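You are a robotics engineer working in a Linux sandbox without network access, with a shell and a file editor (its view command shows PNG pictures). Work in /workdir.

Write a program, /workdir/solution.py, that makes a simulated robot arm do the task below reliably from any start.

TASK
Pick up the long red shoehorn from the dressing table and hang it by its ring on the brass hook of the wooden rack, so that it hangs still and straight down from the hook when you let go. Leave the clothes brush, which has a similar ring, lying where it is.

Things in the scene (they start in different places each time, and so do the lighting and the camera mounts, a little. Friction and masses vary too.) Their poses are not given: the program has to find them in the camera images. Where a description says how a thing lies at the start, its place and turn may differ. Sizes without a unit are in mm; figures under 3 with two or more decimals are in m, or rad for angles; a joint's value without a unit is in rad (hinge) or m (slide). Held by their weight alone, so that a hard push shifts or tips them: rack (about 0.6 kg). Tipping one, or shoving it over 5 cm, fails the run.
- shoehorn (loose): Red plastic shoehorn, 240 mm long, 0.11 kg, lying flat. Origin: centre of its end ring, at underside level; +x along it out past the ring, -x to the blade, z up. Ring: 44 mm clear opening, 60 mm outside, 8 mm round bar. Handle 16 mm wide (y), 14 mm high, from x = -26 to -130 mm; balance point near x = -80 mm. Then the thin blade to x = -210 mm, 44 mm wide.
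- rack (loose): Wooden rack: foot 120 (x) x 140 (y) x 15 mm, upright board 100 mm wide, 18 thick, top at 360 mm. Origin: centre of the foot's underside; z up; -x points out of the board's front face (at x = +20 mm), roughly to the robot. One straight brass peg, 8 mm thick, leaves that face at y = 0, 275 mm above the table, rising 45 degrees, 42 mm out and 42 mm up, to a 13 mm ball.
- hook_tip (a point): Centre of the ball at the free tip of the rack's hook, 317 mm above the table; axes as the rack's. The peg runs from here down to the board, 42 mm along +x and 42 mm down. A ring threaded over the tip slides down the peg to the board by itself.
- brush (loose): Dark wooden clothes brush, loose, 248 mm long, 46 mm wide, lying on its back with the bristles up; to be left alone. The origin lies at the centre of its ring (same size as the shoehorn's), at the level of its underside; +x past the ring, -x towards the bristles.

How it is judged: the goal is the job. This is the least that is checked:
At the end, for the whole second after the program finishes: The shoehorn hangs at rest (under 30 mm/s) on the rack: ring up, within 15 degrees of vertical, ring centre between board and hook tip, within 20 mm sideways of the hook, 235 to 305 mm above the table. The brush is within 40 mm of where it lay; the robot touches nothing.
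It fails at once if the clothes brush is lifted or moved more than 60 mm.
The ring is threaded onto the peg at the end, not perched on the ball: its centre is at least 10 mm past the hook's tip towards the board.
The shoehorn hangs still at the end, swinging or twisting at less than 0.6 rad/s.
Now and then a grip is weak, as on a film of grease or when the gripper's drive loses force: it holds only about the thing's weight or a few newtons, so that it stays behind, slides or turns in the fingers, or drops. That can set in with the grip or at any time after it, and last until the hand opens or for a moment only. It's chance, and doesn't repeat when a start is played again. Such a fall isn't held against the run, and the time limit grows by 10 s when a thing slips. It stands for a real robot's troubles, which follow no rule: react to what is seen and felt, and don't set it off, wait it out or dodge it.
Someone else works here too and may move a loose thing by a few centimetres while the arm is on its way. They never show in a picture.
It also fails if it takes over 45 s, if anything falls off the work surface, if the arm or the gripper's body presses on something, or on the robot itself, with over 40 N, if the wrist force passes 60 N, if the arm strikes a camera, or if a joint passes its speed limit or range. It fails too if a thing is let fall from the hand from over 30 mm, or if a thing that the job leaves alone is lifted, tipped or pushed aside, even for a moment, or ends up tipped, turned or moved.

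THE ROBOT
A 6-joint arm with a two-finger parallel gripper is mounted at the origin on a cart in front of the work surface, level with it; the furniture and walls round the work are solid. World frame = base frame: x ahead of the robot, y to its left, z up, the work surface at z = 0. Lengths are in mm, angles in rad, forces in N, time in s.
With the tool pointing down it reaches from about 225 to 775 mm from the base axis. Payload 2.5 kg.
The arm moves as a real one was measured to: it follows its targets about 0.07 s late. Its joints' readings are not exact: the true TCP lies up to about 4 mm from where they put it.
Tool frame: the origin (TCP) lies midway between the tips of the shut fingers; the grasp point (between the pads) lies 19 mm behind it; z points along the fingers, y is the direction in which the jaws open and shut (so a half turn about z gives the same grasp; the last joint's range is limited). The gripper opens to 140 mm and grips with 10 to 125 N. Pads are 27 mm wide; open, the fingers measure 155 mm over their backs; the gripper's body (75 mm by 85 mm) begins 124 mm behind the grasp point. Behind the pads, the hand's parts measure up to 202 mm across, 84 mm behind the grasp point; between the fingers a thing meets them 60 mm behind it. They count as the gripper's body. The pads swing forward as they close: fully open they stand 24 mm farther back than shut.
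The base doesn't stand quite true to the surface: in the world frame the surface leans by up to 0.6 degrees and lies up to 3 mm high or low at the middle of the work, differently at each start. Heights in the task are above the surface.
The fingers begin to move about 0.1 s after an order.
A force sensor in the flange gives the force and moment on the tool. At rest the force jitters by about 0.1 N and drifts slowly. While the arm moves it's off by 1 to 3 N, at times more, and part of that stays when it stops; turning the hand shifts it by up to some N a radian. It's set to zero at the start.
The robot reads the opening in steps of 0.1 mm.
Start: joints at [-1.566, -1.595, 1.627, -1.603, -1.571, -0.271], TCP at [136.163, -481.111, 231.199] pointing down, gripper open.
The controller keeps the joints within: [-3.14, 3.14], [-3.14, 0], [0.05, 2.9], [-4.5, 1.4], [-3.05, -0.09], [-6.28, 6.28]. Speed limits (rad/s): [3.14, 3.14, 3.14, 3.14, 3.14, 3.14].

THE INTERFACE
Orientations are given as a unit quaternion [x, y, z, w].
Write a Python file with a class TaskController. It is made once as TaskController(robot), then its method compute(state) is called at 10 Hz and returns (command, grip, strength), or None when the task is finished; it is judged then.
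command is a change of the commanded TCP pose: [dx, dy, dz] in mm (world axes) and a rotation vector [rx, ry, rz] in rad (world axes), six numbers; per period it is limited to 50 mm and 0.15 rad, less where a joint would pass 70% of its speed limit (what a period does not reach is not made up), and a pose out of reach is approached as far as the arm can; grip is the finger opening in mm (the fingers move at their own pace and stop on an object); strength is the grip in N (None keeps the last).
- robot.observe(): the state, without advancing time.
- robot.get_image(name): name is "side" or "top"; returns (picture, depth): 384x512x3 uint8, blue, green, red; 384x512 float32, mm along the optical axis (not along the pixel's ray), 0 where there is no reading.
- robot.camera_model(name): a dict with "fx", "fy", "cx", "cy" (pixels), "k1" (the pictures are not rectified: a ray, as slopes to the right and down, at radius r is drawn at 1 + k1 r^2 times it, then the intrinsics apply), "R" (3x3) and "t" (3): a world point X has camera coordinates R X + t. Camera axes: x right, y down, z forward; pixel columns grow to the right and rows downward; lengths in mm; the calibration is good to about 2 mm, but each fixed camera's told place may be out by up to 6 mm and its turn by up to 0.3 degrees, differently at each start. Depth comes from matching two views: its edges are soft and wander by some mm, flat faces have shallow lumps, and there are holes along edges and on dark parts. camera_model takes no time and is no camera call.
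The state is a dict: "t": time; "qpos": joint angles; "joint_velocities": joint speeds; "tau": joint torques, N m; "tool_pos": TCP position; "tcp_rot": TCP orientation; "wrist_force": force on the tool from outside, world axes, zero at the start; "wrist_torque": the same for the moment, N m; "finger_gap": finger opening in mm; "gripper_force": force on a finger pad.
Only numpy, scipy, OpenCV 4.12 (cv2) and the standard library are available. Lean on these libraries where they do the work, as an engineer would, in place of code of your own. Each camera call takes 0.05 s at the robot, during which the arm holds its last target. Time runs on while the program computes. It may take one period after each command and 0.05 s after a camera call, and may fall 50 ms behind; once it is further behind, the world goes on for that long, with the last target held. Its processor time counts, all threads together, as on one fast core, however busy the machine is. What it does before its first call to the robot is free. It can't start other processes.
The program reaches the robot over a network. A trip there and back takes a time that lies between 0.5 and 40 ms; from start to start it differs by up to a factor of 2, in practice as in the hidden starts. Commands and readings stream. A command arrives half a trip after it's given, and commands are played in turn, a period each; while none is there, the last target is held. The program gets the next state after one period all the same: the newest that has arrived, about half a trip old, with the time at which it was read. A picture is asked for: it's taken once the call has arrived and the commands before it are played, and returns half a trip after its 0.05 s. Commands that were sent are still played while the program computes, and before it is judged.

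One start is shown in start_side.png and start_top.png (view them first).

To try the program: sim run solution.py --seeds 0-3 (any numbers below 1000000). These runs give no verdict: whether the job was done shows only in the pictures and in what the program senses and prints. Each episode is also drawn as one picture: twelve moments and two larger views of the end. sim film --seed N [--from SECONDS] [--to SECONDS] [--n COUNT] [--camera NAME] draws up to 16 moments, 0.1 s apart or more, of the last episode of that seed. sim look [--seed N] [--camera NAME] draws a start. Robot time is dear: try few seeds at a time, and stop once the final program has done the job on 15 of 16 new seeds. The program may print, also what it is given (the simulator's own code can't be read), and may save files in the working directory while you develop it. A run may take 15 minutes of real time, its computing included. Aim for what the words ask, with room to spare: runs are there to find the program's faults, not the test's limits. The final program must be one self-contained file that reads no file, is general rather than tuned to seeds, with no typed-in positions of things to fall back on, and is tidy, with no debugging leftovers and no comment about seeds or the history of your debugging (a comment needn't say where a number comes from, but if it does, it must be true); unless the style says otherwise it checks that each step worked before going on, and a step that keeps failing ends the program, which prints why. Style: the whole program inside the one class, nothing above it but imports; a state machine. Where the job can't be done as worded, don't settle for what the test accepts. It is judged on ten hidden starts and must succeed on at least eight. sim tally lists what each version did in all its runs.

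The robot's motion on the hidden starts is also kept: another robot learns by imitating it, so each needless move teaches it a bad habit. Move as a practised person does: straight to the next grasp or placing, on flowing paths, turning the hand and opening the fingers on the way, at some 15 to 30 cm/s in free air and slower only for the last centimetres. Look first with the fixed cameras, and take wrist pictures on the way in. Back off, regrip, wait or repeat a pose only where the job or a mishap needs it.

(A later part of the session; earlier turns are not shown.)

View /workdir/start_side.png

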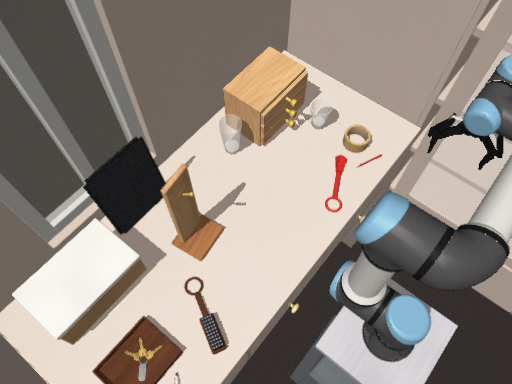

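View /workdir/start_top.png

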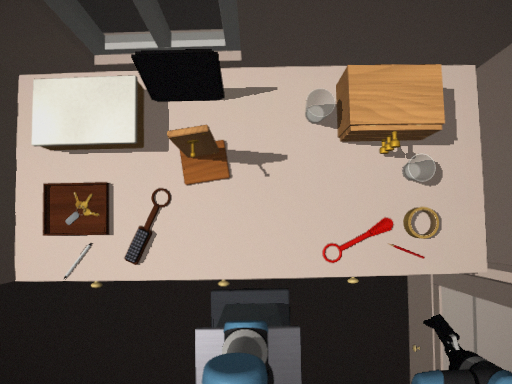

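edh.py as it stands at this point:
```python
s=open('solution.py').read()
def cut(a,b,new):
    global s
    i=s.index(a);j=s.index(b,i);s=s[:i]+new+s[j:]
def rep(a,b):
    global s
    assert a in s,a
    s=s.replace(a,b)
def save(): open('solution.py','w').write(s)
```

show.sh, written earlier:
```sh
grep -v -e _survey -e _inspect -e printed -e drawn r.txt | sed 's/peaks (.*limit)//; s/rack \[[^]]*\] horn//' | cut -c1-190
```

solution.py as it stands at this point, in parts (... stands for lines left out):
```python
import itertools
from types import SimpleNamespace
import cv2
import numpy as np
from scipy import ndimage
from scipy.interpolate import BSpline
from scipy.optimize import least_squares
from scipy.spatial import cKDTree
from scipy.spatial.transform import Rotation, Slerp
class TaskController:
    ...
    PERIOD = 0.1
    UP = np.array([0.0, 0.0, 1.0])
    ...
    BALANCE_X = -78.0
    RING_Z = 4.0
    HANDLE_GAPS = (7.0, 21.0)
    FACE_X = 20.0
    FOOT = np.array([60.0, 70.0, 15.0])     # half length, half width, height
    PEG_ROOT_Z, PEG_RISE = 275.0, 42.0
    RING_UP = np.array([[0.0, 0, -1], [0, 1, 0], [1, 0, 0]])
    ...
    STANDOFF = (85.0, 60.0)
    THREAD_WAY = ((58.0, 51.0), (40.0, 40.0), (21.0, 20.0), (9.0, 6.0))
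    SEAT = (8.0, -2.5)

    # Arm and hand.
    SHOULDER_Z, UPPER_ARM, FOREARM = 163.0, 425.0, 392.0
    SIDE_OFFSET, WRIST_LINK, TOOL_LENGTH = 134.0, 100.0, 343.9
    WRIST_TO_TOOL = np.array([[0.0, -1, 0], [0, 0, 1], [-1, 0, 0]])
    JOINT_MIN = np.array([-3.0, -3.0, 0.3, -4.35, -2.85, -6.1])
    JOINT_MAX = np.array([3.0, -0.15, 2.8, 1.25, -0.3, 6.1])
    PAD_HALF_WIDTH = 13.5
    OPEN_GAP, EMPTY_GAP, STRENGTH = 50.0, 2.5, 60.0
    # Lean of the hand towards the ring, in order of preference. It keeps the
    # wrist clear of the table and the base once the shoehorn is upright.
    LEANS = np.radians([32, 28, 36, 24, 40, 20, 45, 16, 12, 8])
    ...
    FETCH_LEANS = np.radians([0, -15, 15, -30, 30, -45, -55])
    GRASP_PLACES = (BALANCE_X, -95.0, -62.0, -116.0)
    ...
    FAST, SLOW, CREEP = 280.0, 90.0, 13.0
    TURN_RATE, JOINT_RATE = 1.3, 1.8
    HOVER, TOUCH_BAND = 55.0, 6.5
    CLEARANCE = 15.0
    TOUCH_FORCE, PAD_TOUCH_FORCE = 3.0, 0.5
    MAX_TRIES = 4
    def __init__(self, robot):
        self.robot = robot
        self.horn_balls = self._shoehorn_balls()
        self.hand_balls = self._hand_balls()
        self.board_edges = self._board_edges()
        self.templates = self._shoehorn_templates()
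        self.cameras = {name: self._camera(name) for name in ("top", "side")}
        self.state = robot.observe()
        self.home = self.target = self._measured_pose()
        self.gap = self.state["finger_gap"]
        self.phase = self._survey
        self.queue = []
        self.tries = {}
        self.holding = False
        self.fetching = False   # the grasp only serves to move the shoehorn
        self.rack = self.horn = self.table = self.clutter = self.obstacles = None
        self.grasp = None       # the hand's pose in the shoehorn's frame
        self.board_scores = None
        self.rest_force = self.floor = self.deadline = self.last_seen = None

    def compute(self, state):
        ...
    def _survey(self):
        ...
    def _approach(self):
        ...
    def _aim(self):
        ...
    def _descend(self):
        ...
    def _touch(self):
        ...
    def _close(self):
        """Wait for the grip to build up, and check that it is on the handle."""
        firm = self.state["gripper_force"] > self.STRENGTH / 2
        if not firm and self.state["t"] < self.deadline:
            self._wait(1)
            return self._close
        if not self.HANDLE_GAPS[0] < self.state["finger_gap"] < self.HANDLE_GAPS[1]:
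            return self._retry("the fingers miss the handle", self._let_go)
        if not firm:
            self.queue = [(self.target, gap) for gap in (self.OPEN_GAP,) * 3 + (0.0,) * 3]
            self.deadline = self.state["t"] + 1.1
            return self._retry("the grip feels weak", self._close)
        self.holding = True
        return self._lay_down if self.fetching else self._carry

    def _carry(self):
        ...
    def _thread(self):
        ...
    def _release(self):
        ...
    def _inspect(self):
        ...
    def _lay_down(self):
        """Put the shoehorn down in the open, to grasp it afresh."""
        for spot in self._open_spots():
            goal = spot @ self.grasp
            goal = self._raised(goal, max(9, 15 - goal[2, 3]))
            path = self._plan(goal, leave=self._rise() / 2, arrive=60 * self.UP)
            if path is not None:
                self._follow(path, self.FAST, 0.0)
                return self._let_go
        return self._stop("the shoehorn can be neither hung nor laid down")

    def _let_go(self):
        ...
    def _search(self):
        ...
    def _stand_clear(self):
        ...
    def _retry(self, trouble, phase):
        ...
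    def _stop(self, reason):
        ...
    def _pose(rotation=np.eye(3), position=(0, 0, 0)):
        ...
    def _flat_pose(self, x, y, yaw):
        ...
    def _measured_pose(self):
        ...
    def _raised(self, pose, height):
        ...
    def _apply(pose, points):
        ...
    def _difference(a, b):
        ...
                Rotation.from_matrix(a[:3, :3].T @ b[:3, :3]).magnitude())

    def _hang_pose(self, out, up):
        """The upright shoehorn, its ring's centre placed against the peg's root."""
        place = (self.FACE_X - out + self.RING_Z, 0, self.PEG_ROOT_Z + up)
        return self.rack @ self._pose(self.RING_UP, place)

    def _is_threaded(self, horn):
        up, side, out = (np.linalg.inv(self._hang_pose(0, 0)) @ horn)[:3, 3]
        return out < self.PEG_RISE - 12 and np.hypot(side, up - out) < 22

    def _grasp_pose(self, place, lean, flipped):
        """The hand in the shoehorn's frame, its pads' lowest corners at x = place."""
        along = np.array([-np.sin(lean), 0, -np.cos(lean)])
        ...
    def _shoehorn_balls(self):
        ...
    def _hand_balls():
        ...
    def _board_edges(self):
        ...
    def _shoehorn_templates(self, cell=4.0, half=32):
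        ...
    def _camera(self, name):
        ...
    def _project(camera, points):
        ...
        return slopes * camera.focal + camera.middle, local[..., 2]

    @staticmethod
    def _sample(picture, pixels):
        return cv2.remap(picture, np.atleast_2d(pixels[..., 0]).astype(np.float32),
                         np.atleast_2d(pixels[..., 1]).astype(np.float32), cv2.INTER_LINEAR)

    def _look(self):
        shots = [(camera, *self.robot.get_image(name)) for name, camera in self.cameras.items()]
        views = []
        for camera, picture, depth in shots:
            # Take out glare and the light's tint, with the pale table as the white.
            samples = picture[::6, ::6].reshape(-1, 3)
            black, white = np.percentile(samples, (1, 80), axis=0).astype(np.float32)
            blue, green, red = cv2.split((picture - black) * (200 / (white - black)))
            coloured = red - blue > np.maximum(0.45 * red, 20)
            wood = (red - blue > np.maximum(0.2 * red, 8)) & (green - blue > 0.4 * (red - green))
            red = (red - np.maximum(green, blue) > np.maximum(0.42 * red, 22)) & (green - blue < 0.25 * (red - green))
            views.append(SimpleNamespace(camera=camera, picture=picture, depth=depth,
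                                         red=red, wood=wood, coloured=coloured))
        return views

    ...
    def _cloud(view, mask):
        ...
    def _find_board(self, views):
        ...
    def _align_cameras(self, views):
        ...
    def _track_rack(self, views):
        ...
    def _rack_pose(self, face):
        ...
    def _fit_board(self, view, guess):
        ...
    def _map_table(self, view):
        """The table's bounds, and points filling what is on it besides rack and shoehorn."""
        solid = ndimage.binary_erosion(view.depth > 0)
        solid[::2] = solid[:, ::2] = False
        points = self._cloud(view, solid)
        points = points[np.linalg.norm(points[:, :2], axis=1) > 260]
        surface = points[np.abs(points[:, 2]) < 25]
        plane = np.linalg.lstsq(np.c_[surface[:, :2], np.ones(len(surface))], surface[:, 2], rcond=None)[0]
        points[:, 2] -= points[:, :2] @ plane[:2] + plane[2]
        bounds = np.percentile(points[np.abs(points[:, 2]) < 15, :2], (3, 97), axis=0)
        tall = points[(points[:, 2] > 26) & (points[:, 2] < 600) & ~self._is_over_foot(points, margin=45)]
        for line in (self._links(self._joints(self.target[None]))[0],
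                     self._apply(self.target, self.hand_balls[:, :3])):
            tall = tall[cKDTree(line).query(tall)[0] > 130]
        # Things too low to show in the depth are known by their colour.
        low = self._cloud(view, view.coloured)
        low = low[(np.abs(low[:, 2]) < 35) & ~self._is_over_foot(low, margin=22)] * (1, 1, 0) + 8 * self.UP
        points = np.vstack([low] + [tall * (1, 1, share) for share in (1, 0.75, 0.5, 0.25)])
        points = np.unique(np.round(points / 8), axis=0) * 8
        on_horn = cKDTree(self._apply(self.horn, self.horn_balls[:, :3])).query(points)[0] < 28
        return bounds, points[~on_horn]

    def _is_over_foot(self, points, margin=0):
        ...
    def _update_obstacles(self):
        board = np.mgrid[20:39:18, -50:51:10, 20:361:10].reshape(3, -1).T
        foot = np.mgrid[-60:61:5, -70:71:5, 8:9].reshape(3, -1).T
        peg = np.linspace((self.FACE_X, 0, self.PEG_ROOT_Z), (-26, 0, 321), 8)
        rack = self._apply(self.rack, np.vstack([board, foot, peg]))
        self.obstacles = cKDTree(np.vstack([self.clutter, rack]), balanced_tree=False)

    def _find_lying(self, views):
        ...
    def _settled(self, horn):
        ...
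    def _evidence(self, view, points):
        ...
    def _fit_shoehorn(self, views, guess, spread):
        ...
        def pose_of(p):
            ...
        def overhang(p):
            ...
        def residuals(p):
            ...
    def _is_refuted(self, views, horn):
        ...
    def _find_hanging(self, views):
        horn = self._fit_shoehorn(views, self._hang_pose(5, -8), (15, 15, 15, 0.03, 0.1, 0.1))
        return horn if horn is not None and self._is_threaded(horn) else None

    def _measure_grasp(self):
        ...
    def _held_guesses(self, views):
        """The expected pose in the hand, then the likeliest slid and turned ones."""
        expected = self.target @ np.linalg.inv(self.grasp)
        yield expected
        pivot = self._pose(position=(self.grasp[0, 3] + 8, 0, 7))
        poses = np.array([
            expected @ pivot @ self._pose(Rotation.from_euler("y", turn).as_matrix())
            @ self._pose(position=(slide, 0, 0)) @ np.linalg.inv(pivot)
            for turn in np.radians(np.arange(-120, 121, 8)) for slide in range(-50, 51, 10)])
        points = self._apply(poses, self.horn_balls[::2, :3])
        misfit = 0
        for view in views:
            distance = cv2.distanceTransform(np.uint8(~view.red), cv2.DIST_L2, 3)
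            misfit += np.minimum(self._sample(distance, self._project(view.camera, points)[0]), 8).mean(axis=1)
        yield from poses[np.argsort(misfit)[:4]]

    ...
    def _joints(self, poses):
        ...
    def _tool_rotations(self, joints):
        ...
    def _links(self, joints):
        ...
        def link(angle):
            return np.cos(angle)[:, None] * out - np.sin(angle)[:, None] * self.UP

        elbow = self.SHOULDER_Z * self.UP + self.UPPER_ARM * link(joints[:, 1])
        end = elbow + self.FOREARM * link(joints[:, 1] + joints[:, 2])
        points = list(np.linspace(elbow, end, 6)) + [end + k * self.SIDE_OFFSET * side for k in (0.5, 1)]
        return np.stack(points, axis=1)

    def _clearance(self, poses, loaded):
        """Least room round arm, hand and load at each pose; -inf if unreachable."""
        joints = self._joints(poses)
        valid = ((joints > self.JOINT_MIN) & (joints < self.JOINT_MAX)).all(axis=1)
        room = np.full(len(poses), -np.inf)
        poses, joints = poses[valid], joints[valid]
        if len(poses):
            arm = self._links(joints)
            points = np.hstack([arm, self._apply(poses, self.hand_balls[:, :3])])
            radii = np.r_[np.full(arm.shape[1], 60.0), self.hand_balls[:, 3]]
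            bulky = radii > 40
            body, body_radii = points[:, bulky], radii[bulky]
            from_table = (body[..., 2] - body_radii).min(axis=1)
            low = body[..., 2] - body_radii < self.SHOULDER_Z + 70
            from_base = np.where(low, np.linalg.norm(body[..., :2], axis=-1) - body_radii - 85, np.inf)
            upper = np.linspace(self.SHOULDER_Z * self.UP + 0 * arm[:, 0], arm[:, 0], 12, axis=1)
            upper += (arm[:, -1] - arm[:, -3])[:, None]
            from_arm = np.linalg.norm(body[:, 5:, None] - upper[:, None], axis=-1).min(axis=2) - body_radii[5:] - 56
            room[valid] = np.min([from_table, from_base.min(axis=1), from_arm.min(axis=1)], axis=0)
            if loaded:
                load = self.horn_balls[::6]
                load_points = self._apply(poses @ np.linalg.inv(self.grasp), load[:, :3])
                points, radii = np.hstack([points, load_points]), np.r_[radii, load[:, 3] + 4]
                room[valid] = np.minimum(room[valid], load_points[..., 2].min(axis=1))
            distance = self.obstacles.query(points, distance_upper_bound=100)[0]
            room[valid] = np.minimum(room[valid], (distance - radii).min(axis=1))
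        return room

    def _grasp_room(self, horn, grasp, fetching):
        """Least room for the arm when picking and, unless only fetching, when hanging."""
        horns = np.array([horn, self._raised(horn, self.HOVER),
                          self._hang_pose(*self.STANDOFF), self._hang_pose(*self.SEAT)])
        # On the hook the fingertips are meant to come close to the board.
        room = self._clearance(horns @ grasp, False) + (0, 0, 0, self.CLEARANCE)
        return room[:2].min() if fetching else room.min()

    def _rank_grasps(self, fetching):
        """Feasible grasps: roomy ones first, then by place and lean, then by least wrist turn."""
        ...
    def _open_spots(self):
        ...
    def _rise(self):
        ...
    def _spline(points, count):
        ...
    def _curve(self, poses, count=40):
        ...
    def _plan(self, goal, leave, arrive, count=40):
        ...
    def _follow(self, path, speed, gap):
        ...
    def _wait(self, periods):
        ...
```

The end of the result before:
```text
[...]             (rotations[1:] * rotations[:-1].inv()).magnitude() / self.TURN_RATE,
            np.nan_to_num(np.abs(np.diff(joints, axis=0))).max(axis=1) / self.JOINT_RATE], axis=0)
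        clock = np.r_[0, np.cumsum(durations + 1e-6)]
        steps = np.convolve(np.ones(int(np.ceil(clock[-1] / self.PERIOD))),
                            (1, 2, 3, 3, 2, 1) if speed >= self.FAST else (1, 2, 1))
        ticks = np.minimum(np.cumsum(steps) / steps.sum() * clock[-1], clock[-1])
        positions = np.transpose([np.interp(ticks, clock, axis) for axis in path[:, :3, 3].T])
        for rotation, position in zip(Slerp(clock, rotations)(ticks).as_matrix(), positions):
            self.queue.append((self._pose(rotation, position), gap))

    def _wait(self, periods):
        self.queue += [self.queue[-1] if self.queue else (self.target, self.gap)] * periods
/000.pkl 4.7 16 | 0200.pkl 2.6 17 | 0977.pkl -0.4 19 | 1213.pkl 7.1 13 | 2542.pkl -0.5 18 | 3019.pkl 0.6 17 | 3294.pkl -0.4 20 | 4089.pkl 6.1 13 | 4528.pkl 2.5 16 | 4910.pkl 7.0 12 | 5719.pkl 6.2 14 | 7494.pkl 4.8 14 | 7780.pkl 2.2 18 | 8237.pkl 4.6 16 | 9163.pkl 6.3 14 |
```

```bash
cd /workdir; python3 - <<'E'
from edh import *
rep("55.0, 6.5","55.0, 5.0")
rep("        return self._lay_down if self.fetching else self._carry","""        if self.fetching:
            return self._retry("the shoehorn cannot be hung from where it lies", self._lay_down)
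        return self._carry""")
rep("for spot in self._open_spots():","for spot in itertools.islice(self._open_spots(), 8):")
rep("def _is_threaded(self, horn):\n",'def _is_threaded(self, horn, past=0):\n        """Whether the ring is round the peg, at least this far past its tip."""\n')
rep("self.PEG_RISE - 12 and","self.PEG_RISE - past and")
rep("horn is not None and self._is_threaded(horn) else","horn is not None and self._is_threaded(horn, past=20) else")
rep('''        self.board_scores = None
        self.rest_force = self.floor = self.deadline = self.last_seen = None
''','''        self.board_scores = None    # how well each camera saw the unhidden rack
        self.rest_force = None      # wrist force before the touch
        self.floor = None           # lowest height to which the touch may go
        self.deadline = None        # end of the present wait
        self.last_seen = None       # the hanging shoehorn at the previous look
''')
rep("self.fetching = False   #","self.fetching = False       #")
rep("self.grasp = None       #","self.grasp = None           #")
cut("    def _clearance(","    def _grasp_room",'''    def _clearance(self, poses, loaded):
        """Least room round arm, hand and load at each pose; -inf if unreachable."""
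        joints = self._joints(poses)
        valid = ((joints > self.JOINT_MIN) & (joints < self.JOINT_MAX)).all(axis=1)
        room = np.full(len(poses), -np.inf)
        if not valid.any():
            return room
        poses, arm = poses[valid], self._links(joints[valid])
        points = np.hstack([arm, self._apply(poses, self.hand_balls[:, :3])])
        radii = np.r_[np.full(arm.shape[1], self.ARM_RADIUS), self.hand_balls[:, 3]]

        # All but the fingers keep off the table and the robot's base.
        body, body_radii = points[:, radii > 40], radii[radii > 40]
        height = body[..., 2] - body_radii
        from_base = np.linalg.norm(body[..., :2], axis=-1) - body_radii - self.BASE_RADIUS
        gaps = [height, np.where(height < self.SHOULDER_Z + 70, from_base, np.inf)]

        # From the wrist on, they also keep off the upper arm, which is set to one side.
        elbow, sideways = arm[:, 0], arm[:, -1] - arm[:, -3]
        upper = np.linspace(self.SHOULDER_Z * self.UP + sideways, elbow + sideways, 12, axis=1)
        from_upper = np.linalg.norm(body[:, 5:, None] - upper[:, None], axis=-1).min(axis=2)
        gaps.append(from_upper - body_radii[5:] - self.ARM_RADIUS)

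        if loaded:
            load = self.horn_balls[::6]
            load_points = self._apply(poses @ np.linalg.inv(self.grasp), load[:, :3])
            points, radii = np.hstack([points, load_points]), np.r_[radii, load[:, 3] + 4]
            gaps.append(load_points[..., 2])
        gaps.append(self.obstacles.query(points, distance_upper_bound=100)[0] - radii)
        room[valid] = np.hstack(gaps).min(axis=1)
        return room

''')
rep("    WRIST_TO_TOOL =","    ARM_RADIUS, BASE_RADIUS = 60.0, 85.0\n    WRIST_TO_TOOL =")
rep('''            misfit += np.minimum(self._sample(distance, self._project(view.camera, points)[0]), 8).mean(axis=1)''','''            pixels = self._project(view.camera, points)[0]
            misfit += np.minimum(self._sample(distance, pixels), 8).mean(axis=1)''')
rep('''            red = (red - np.maximum(green, blue) > np.maximum(0.42 * red, 22)) & (green - blue < 0.25 * (red - green))
''','''            is_red = ((red - np.maximum(green, blue) > np.maximum(0.42 * red, 22))
                      & (green - blue < 0.25 * (red - green)))
''')
rep("red=red, wood","red=is_red, wood")
rep('''        low = low[(np.abs(low[:, 2]) < 35) & ~self._is_over_foot(low, margin=22)] * (1, 1, 0) + 8 * self.UP
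''','''        low = low[(np.abs(low[:, 2]) < 35) & ~self._is_over_foot(low, margin=22)]
        low[:, 2] = 8
''')
rep('''        foot = np.mgrid''','''        # The foot is drawn at half its height, so that fingertips may come down on it.
        foot = np.mgrid''')
rep("    def _look(self):\n",'    def _look(self):\n        """A picture from each camera, with its colour masks."""\n')
save()
E
sed -n 335,625p solution.py; OMP_NUM_THREADS=1 python3 mc.py; sim run solution.py --seeds 100-107 > r.txt; bash show.sh
```

```text
    def _flat_pose(self, x, y, yaw):
        return self._pose(Rotation.from_euler("z", yaw).as_matrix(), (x, y, 0))

    def _measured_pose(self):
        return self._pose(Rotation.from_quat(self.state["tcp_rot"]).as_matrix(),
                          self.state["tool_pos"])

    def _raised(self, pose, height):
        return self._pose(position=height * self.UP) @ pose

    @staticmethod
    def _apply(pose, points):
        return points @ np.swapaxes(pose[..., :3, :3], -1, -2) + pose[..., None, :3, 3]

    @staticmethod
    def _difference(a, b):
        return (np.linalg.norm(a[:3, 3] - b[:3, 3]),
                Rotation.from_matrix(a[:3, :3].T @ b[:3, :3]).magnitude())

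    def _hang_pose(self, out, up):
        """The upright shoehorn, its ring's centre placed against the peg's root."""
        place = (self.FACE_X - out + self.RING_Z, 0, self.PEG_ROOT_Z + up)
        return self.rack @ self._pose(self.RING_UP, place)

    def _is_threaded(self, horn, past=0):
        """Whether the ring is round the peg, at least this far past its tip."""
        up, side, out = (np.linalg.inv(self._hang_pose(0, 0)) @ horn)[:3, 3]
        return out < self.PEG_RISE - past and np.hypot(side, up - out) < 22

    def _grasp_pose(self, place, lean, flipped):
        """The hand in the shoehorn's frame, its pads' lowest corners at x = place."""
        along = np.array([-np.sin(lean), 0, -np.cos(lean)])
        across = np.array([np.cos(lean), 0, -np.sin(lean)])
        x_axis = -across if flipped else across
        tip = np.array([place, 0, 1.5]) - np.sign(lean) * self.PAD_HALF_WIDTH * across
        return self._pose(np.c_[x_axis, np.cross(along, x_axis), along], tip)

    # ------------------------------------------------------------- shapes

    def _shoehorn_balls(self):
        """The shoehorn as rows of (x, y, z, radius)."""
        balls = [(26 * np.cos(a), 26 * np.sin(a), self.RING_Z, 4)
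                 for a in np.linspace(0, 2 * np.pi, 48, endpoint=False)]
        balls += [(x, 0, 7, 8) for x in np.linspace(-33, -126, 24)]
        for x in np.linspace(-131, -206, 16):
            half = np.interp(x, (-206, -200, -190, -130), (5, 13, 18, 5))
            balls += [(x, y, 3 + 6 * (y / 18) ** 2, 4)
                      for y in np.linspace(-half, half, int(half / 2.5) + 1)]
        return np.array(balls)

    @staticmethod
    def _hand_balls():
        """The part-open hand and the wrist, in the tool frame."""
        finger = ((-6, 28, -8, 8), (6, 28, -8, 8), (0, 30, -26, 14), (0, 34, -48, 16),
                  (0, 42, -72, 20), (0, 50, -100, 24), (0, 48, -135, 26))
        balls = [(x, side * y, z, r) for x, y, z, r in finger for side in (-1, 1)]
        balls += [(0, 0, z, 48) for z in (-165, -205, -245, -290)]
        return np.array(balls + [(0, 0, -344, 62)], float)

    def _board_edges(self):
        """Points on the board's upper edges, and each edge's direction."""
        front, back = self.FACE_X + 0.7, self.FACE_X + 17.3     # the edges are rounded
        lines = [((x, -46, 359.3), (x, 46, 359.3), 16) for x in (front, back)]
        for y in (-49.3, 49.3):
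            lines.append(((front + 3, y, 359.3), (back - 3, y, 359.3), 5))
            lines += [((x, y, 350), (x, y, 265), 10) for x in (front, back)]
        points = np.vstack([np.linspace(a, b, n) for a, b, n in lines])
        along = np.vstack([np.tile(np.subtract(b, a), (n, 1)) for a, b, n in lines])
        return points, along / np.linalg.norm(along, axis=1, keepdims=True)

    def _shoehorn_templates(self, cell=4.0, half=32):
        """Plan views of the shoehorn about its middle, one for each heading."""
        templates = []
        for yaw in np.radians(np.arange(0, 360, 6)):
            pose = self._flat_pose(0, 0, yaw) @ self._pose(position=(90, 0, 0))
            picture = np.zeros((2 * half + 1, 2 * half + 1), np.uint8)
            for (x, y, _), radius in zip(self._apply(pose, self.horn_balls[:, :3]),
                                         self.horn_balls[:, 3]):
                centre = (round(16 * (x / cell + half)), round(16 * (y / cell + half)))
                cv2.circle(picture, centre, round(16 * (radius / cell - 0.3)), 1, -1, shift=4)
            templates.append((pose, np.float32(picture / picture.sum())))
        return templates

    # ------------------------------------------------------------- vision

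    def _camera(self, name):
        model = self.robot.camera_model(name)
        matrix = np.array([[model["fx"], 0, model["cx"]], [0, model["fy"], model["cy"]], [0, 0, 1]])
        pixels = np.dstack(np.meshgrid(np.arange(512.0), np.arange(384.0)))
        slopes = cv2.undistortPoints(pixels.reshape(-1, 1, 2), matrix,
                                     np.array([model["k1"], 0, 0, 0])).reshape(pixels.shape)
        rotation = np.array(model["R"])
        return SimpleNamespace(
            rotation=rotation, centre=-rotation.T @ model["t"], k1=model["k1"],
            focal=np.diag(matrix)[:2], middle=matrix[:2, 2],
            rays=(np.dstack([slopes, np.ones(pixels.shape[:2])]) @ rotation).astype(np.float32))

    @staticmethod
    def _project(camera, points):
        """Pixels and depths of world points."""
        local = (points - camera.centre) @ camera.rotation.T
        slopes = local[..., :2] / local[..., 2:]
        slopes *= 1 + camera.k1 * (slopes ** 2).sum(-1, keepdims=True)
        return slopes * camera.focal + camera.middle, local[..., 2]

    @staticmethod
    def _sample(picture, pixels):
        return cv2.remap(picture, np.atleast_2d(pixels[..., 0]).astype(np.float32),
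                         np.atleast_2d(pixels[..., 1]).astype(np.float32), cv2.INTER_LINEAR)

    def _look(self):
        """A picture from each camera, with its colour masks."""
        shots = [(camera, *self.robot.get_image(name)) for name, camera in self.cameras.items()]
        views = []
        for camera, picture, depth in shots:
            # Take out glare and the light's tint, with the pale table as the white.
            samples = picture[::6, ::6].reshape(-1, 3)
            black, white = np.percentile(samples, (1, 80), axis=0).astype(np.float32)
            blue, green, red = cv2.split((picture - black) * (200 / (white - black)))
            coloured = red - blue > np.maximum(0.45 * red, 20)
            wood = (red - blue > np.maximum(0.2 * red, 8)) & (green - blue > 0.4 * (red - green))
            is_red = ((red - np.maximum(green, blue) > np.maximum(0.42 * red, 22))
                      & (green - blue < 0.25 * (red - green)))
            views.append(SimpleNamespace(camera=camera, picture=picture, depth=depth,
                                         red=is_red, wood=wood, coloured=coloured))
        return views

    @staticmethod
    def _cloud(view, mask):
        mask = mask & (view.depth > 0)
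        return view.camera.centre + view.camera.rays[mask] * view.depth[mask, None]

    def _find_board(self, views):
        """Each camera's fit of the rack's board and its score, or None."""
        points = np.vstack([self._cloud(view, view.wood) for view in views])
        points = points[(points[:, 2] > 255) & (points[:, 2] < 372)
                        & (np.linalg.norm(points[:, :2], axis=1) < 950), :2]
        if len(points) < 150:
            return None
        seeds = points[::len(points) // 100]
        middle = seeds[cKDTree(points).query_ball_point(seeds, 55, return_length=True).argmax()]
        points = points[np.linalg.norm(points - middle, axis=1) < 100]
        dx, dy, x, y = cv2.fitLine(points.astype(np.float32), cv2.DIST_HUBER, 0, 0.01, 0.01).ravel()
        normal = np.array([dy, -dx]) * np.sign(dy * x - dx * y)
        span = np.percentile((points - (x, y)) @ (dx, dy), (2, 98))
        face = np.array([x, y]) + span.mean() * np.array([dx, dy])
        guess = np.r_[face, np.arctan2(normal[1], normal[0])]
        fits, scores = zip(*(self._fit_board(view, guess) for view in views))
        return np.array(fits), np.array(scores)

    def _align_cameras(self, views):
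        """Find the rack, and shift the cameras so that they agree about it."""
        found = self._find_board(views)
        if found is None:
            return False
        fits, self.board_scores = found
        mean = fits.mean(axis=0)
        if (np.abs(fits - mean) > (15, 15, 0.05)).any():
            return False
        for view, fit in zip(views, fits):
            view.camera.centre[:2] += (mean - fit)[:2]
        self.rack = self._rack_pose(mean)
        return True

    def _track_rack(self, views):
        """Follow the rack if it was moved, trusting only cameras that see it well."""
        found = self._find_board(views)
        if found is None:
            return
        fits = found[0][found[1] > 0.7 * self.board_scores]
        changes = [self._difference(self.rack, self._rack_pose(fit)) for fit in fits]
        if changes and all(moved > 2.5 or turned > 0.06 for moved, turned in changes):
            self.rack = self._rack_pose(fits.mean(axis=0))
            self._update_obstacles()

    def _rack_pose(self, face):
        return self._flat_pose(*face) @ self._pose(position=(-self.FACE_X, 0, 0))

    def _fit_board(self, view, guess):
        """(x, y, yaw) of the board's face that best lays its edges on the picture's."""
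        points, along = self.board_edges
        points = points - (self.FACE_X, 0, 0)
        pose = self._flat_pose(*guess)
        eye = self._apply(np.linalg.inv(pose), view.camera.centre[None])[0]
        side_seen = np.sign(points[:, 1]) * eye[1] > 50
        outline = (along[:, 2] == 0) | (side_seen == (points[:, 0] > 9))
        points, along = points[outline], along[outline]
        tangent = (self._project(view.camera, self._apply(pose, points + along))[0]
                   - self._project(view.camera, self._apply(pose, points))[0])
        normal = tangent[:, ::-1] * (1, -1) / np.linalg.norm(tangent, axis=1, keepdims=True)
        # The outline of the ball: offsets in pixels about its centre.
        angles = np.linspace(0, 2 * np.pi, 20, endpoint=False)
        rim = np.c_[np.cos(angles), np.sin(angles)]
        ball = np.array([[-self.PEG_RISE, 0, self.PEG_ROOT_Z + self.PEG_RISE]])
        radius = 6.5 * view.camera.focal / self._project(view.camera, self._apply(pose, ball))[1]
        offset = np.vstack([0 * normal, radius * rim])
        points, normal = np.vstack([points, ball.repeat(len(rim), 0)]), np.vstack([normal, rim])
        picture = cv2.GaussianBlur(view.picture.astype(np.float32), (3, 3), 0.6)
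        best = guess
        for steps, counts in (((2.5, 2.5, 0.035), (7, 7, 3)), ((1, 1, 0.012), (3, 3, 3)),
                              ((0.3, 0.3, 0.004), (3, 3, 3))):
            grid = best + steps * np.array(list(itertools.product(*(range(-n, n + 1) for n in counts))))
            poses = np.tile(np.eye(4), (len(grid), 1, 1))
            poses[:, :3, :3] = Rotation.from_euler("z", grid[:, 2:]).as_matrix()
            poses[:, :2, 3] = grid[:, :2]
            pixels = self._project(view.camera, self._apply(poses, points))[0] + offset
            step = self._sample(picture, pixels + 0.8 * normal) - self._sample(picture, pixels - 0.8 * normal)
            score = np.sqrt(np.linalg.norm(step, axis=-1)).mean(axis=1)
            best = grid[score.argmax()]
        return best, score.max() ** 2

    def _map_table(self, view):
        """The table's bounds, and points filling what is on it besides rack and shoehorn."""
        solid = ndimage.binary_erosion(view.depth > 0)
        solid[::2] = solid[:, ::2] = False
        points = self._cloud(view, solid)
        points = points[np.linalg.norm(points[:, :2], axis=1) > 260]
        surface = points[np.abs(points[:, 2]) < 25]
        plane = np.linalg.lstsq(np.c_[surface[:, :2], np.ones(len(surface))], surface[:, 2], rcond=None)[0]
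        points[:, 2] -= points[:, :2] @ plane[:2] + plane[2]
        bounds = np.percentile(points[np.abs(points[:, 2]) < 15, :2], (3, 97), axis=0)
        tall = points[(points[:, 2] > 26) & (points[:, 2] < 600) & ~self._is_over_foot(points, margin=45)]
        for line in (self._links(self._joints(self.target[None]))[0],
                     self._apply(self.target, self.hand_balls[:, :3])):
            tall = tall[cKDTree(line).query(tall)[0] > 130]
        # Things too low to show in the depth are known by their colour.
        low = self._cloud(view, view.coloured)
        low = low[(np.abs(low[:, 2]) < 35) & ~self._is_over_foot(low, margin=22)]
        low[:, 2] = 8
        points = np.vstack([low] + [tall * (1, 1, share) for share in (1, 0.75, 0.5, 0.25)])
        points = np.unique(np.round(points / 8), axis=0) * 8
        on_horn = cKDTree(self._apply(self.horn, self.horn_balls[:, :3])).query(points)[0] < 28
        return bounds, points[~on_horn]

    def _is_over_foot(self, points, margin=0):
        local = self._apply(np.linalg.inv(self.rack), points)
        return (np.abs(local[:, :2]) < self.FOOT[:2] + margin).all(axis=1)

    def _update_obstacles(self):
        board = np.mgrid[20:39:18, -50:51:10, 20:361:10].reshape(3, -1).T
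        # The foot is drawn at half its height, so that fingertips may come down on it.
        foot = np.mgrid[-60:61:5, -70:71:5, 8:9].reshape(3, -1).T
        peg = np.linspace((self.FACE_X, 0, self.PEG_ROOT_Z), (-26, 0, 321), 8)
        rack = self._apply(self.rack, np.vstack([board, foot, peg]))
        self.obstacles = cKDTree(np.vstack([self.clutter, rack]), balanced_tree=False)

    def _find_lying(self, views):
        """The shoehorn's pose on the table, even if partly hidden."""
        cell = 4.0
        blobs = []
        for view in views:
            _, _, stats, middles = cv2.connectedComponentsWithStats(view.red.astype(np.uint8))
            for area, (u, v) in zip(stats[1:, cv2.CC_STAT_AREA], middles[1:]):
                ray = view.camera.rays[round(v), round(u)]
                blobs.append((area, view.camera.centre - ray * view.camera.centre[2] / ray[2]))
        if not blobs:
            return None
        corner = max(blobs, key=lambda blob: blob[0])[1][:2] - 63.5 * cell
        x, y = np.meshgrid(*(c + cell * np.arange(128) for c in corner))
        ground = np.dstack([x, y, np.full_like(x, 6)])
        evidence = np.mean([self._evidence(view, ground) for view in views], axis=0)
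        best = -np.inf
        for pose, template in self.templates:
            _, score, _, place = cv2.minMaxLoc(cv2.matchTemplate(evidence, template, cv2.TM_CCORR))
            if score > best:
                middle = corner + cell * (np.array(place) + len(template) // 2)
                best, guess = score, self._pose(position=(*middle, 0)) @ pose
        if best < 0.12:
            return None
        return self._fit_shoehorn(views, self._settled(guess), (30, 30, 0.01, 0.001, 0.001, 0.3))

    def _settled(self, horn):
        """A level pose, raised and tilted to rest on the rack's foot where it overlaps it."""
        points = self.horn_balls[:, :3]
        support = self.FOOT[2] * self._is_over_foot(self._apply(horn, points))
        slopes = np.linspace(-0.15, 0.15, 31)
        heights = (support - np.outer(slopes, points[:, 0])).max(axis=1)
        lowest = np.argmin(heights + slopes * self.BALANCE_X)
        return horn @ self._pose(Rotation.from_euler("y", -slopes[lowest]).as_matrix(),
                                 heights[lowest] * self.UP)

    def _evidence(self, view, points):
        """+1 where points are seen red, 0 where hidden, -1 where seen to be empty."""
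        pixels, depths = self._project(view.camera, points)
        red = self._sample(view.red.astype(np.float32), pixels)
        nearest = self._sample(cv2.erode(view.depth, np.ones((3, 3))), pixels)
        return red - (1 - red) * (nearest > depths - 35)

    def _fit_shoehorn(self, views, guess, spread):
        """Refine a pose so that the shoehorn covers the red pixels near it.

C (array([625., -55.]), np.float64(0.1), array([673., 182.]), 4)
Counter({32: 363, 28: 19, 24: 11, 'fetch': 2, 12: 2, -15: 1, 0: 1, 36: 1, 20: 1, 'nocarry': 1})
[[ 17.    11.    14.86   6.44   0.52  68.15 384.99   0.  ]
 [ 20.    21.    25.74  28.87   0.91 244.67 394.81   0.01]
 [ 21.    22.    40.14  32.35   1.01 245.55 409.53   0.07]
 [ 26.    25.   155.58  32.8    1.33 245.55 466.53   0.49]
 [ 34.    30.   155.58  32.8    1.73 245.55 541.76   3.3 ]
 [ 37.04  33.   155.58  32.8    1.78 245.55 572.39   3.74]
 [ 41.    36.   173.5   32.8    1.81 358.03 596.     4.19]] 0.3155987999999965
seed 100: ran (12.88 s, 0.32 s of it while the program computed)
  : {'wrist_N': 29.07, 'joint_speed': 0.36}
    11.5 s: the shoehorn hangs on the hook
seed 101: ran (12.25 s, 0.35 s of it while the program computed)
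  : {'wrist_N': 34.1, 'joint_speed': 0.42}
    10.8 s: the shoehorn hangs on the hook
seed 102: ran (12.6 s, 0.35 s of it while the program computed)
  : {'wrist_N': 6.55, 'joint_speed': 0.35}; upsets: ['shoehorn was moved 26 mm at 1.6 s']
    11.2 s: the shoehorn hangs on the hook
seed 103: ran (13.2 s, 0.31 s of it while the program computed)
  : {'wrist_N': 12.19, 'joint_speed': 0.49}; upsets: ['shoehorn was moved 18 mm at 2.9 s']
    11.8 s: the shoehorn hangs on the hook
seed 104: ran (12.9 s, 0.35 s of it while the program computed)
  : {'wrist_N': 13.6, 'joint_speed': 0.54}
    11.5 s: the shoehorn hangs on the hook
seed 105: ran (11.67 s, 0.33 s of it while the program computed)
  : {'wrist_N': 21.55, 'joint_speed': 0.47}; upsets: ['shoehorn was moved 29 mm at 1.9 s']
    10.2 s: the shoehorn hangs on the hook
seed 106: ran (13.41 s, 0.34 s of it while the program computed)
  : {'wrist_N': 7.32, 'joint_speed': 0.36}
    12.0 s: the shoehorn hangs on the hook
seed 107: ran (11.8 s, 0.32 s of it while the program computed)
  : {'wrist_N': 13.68, 'joint_speed': 0.35}
    10.4 s: the shoehorn hangs on the hook
8 run
```

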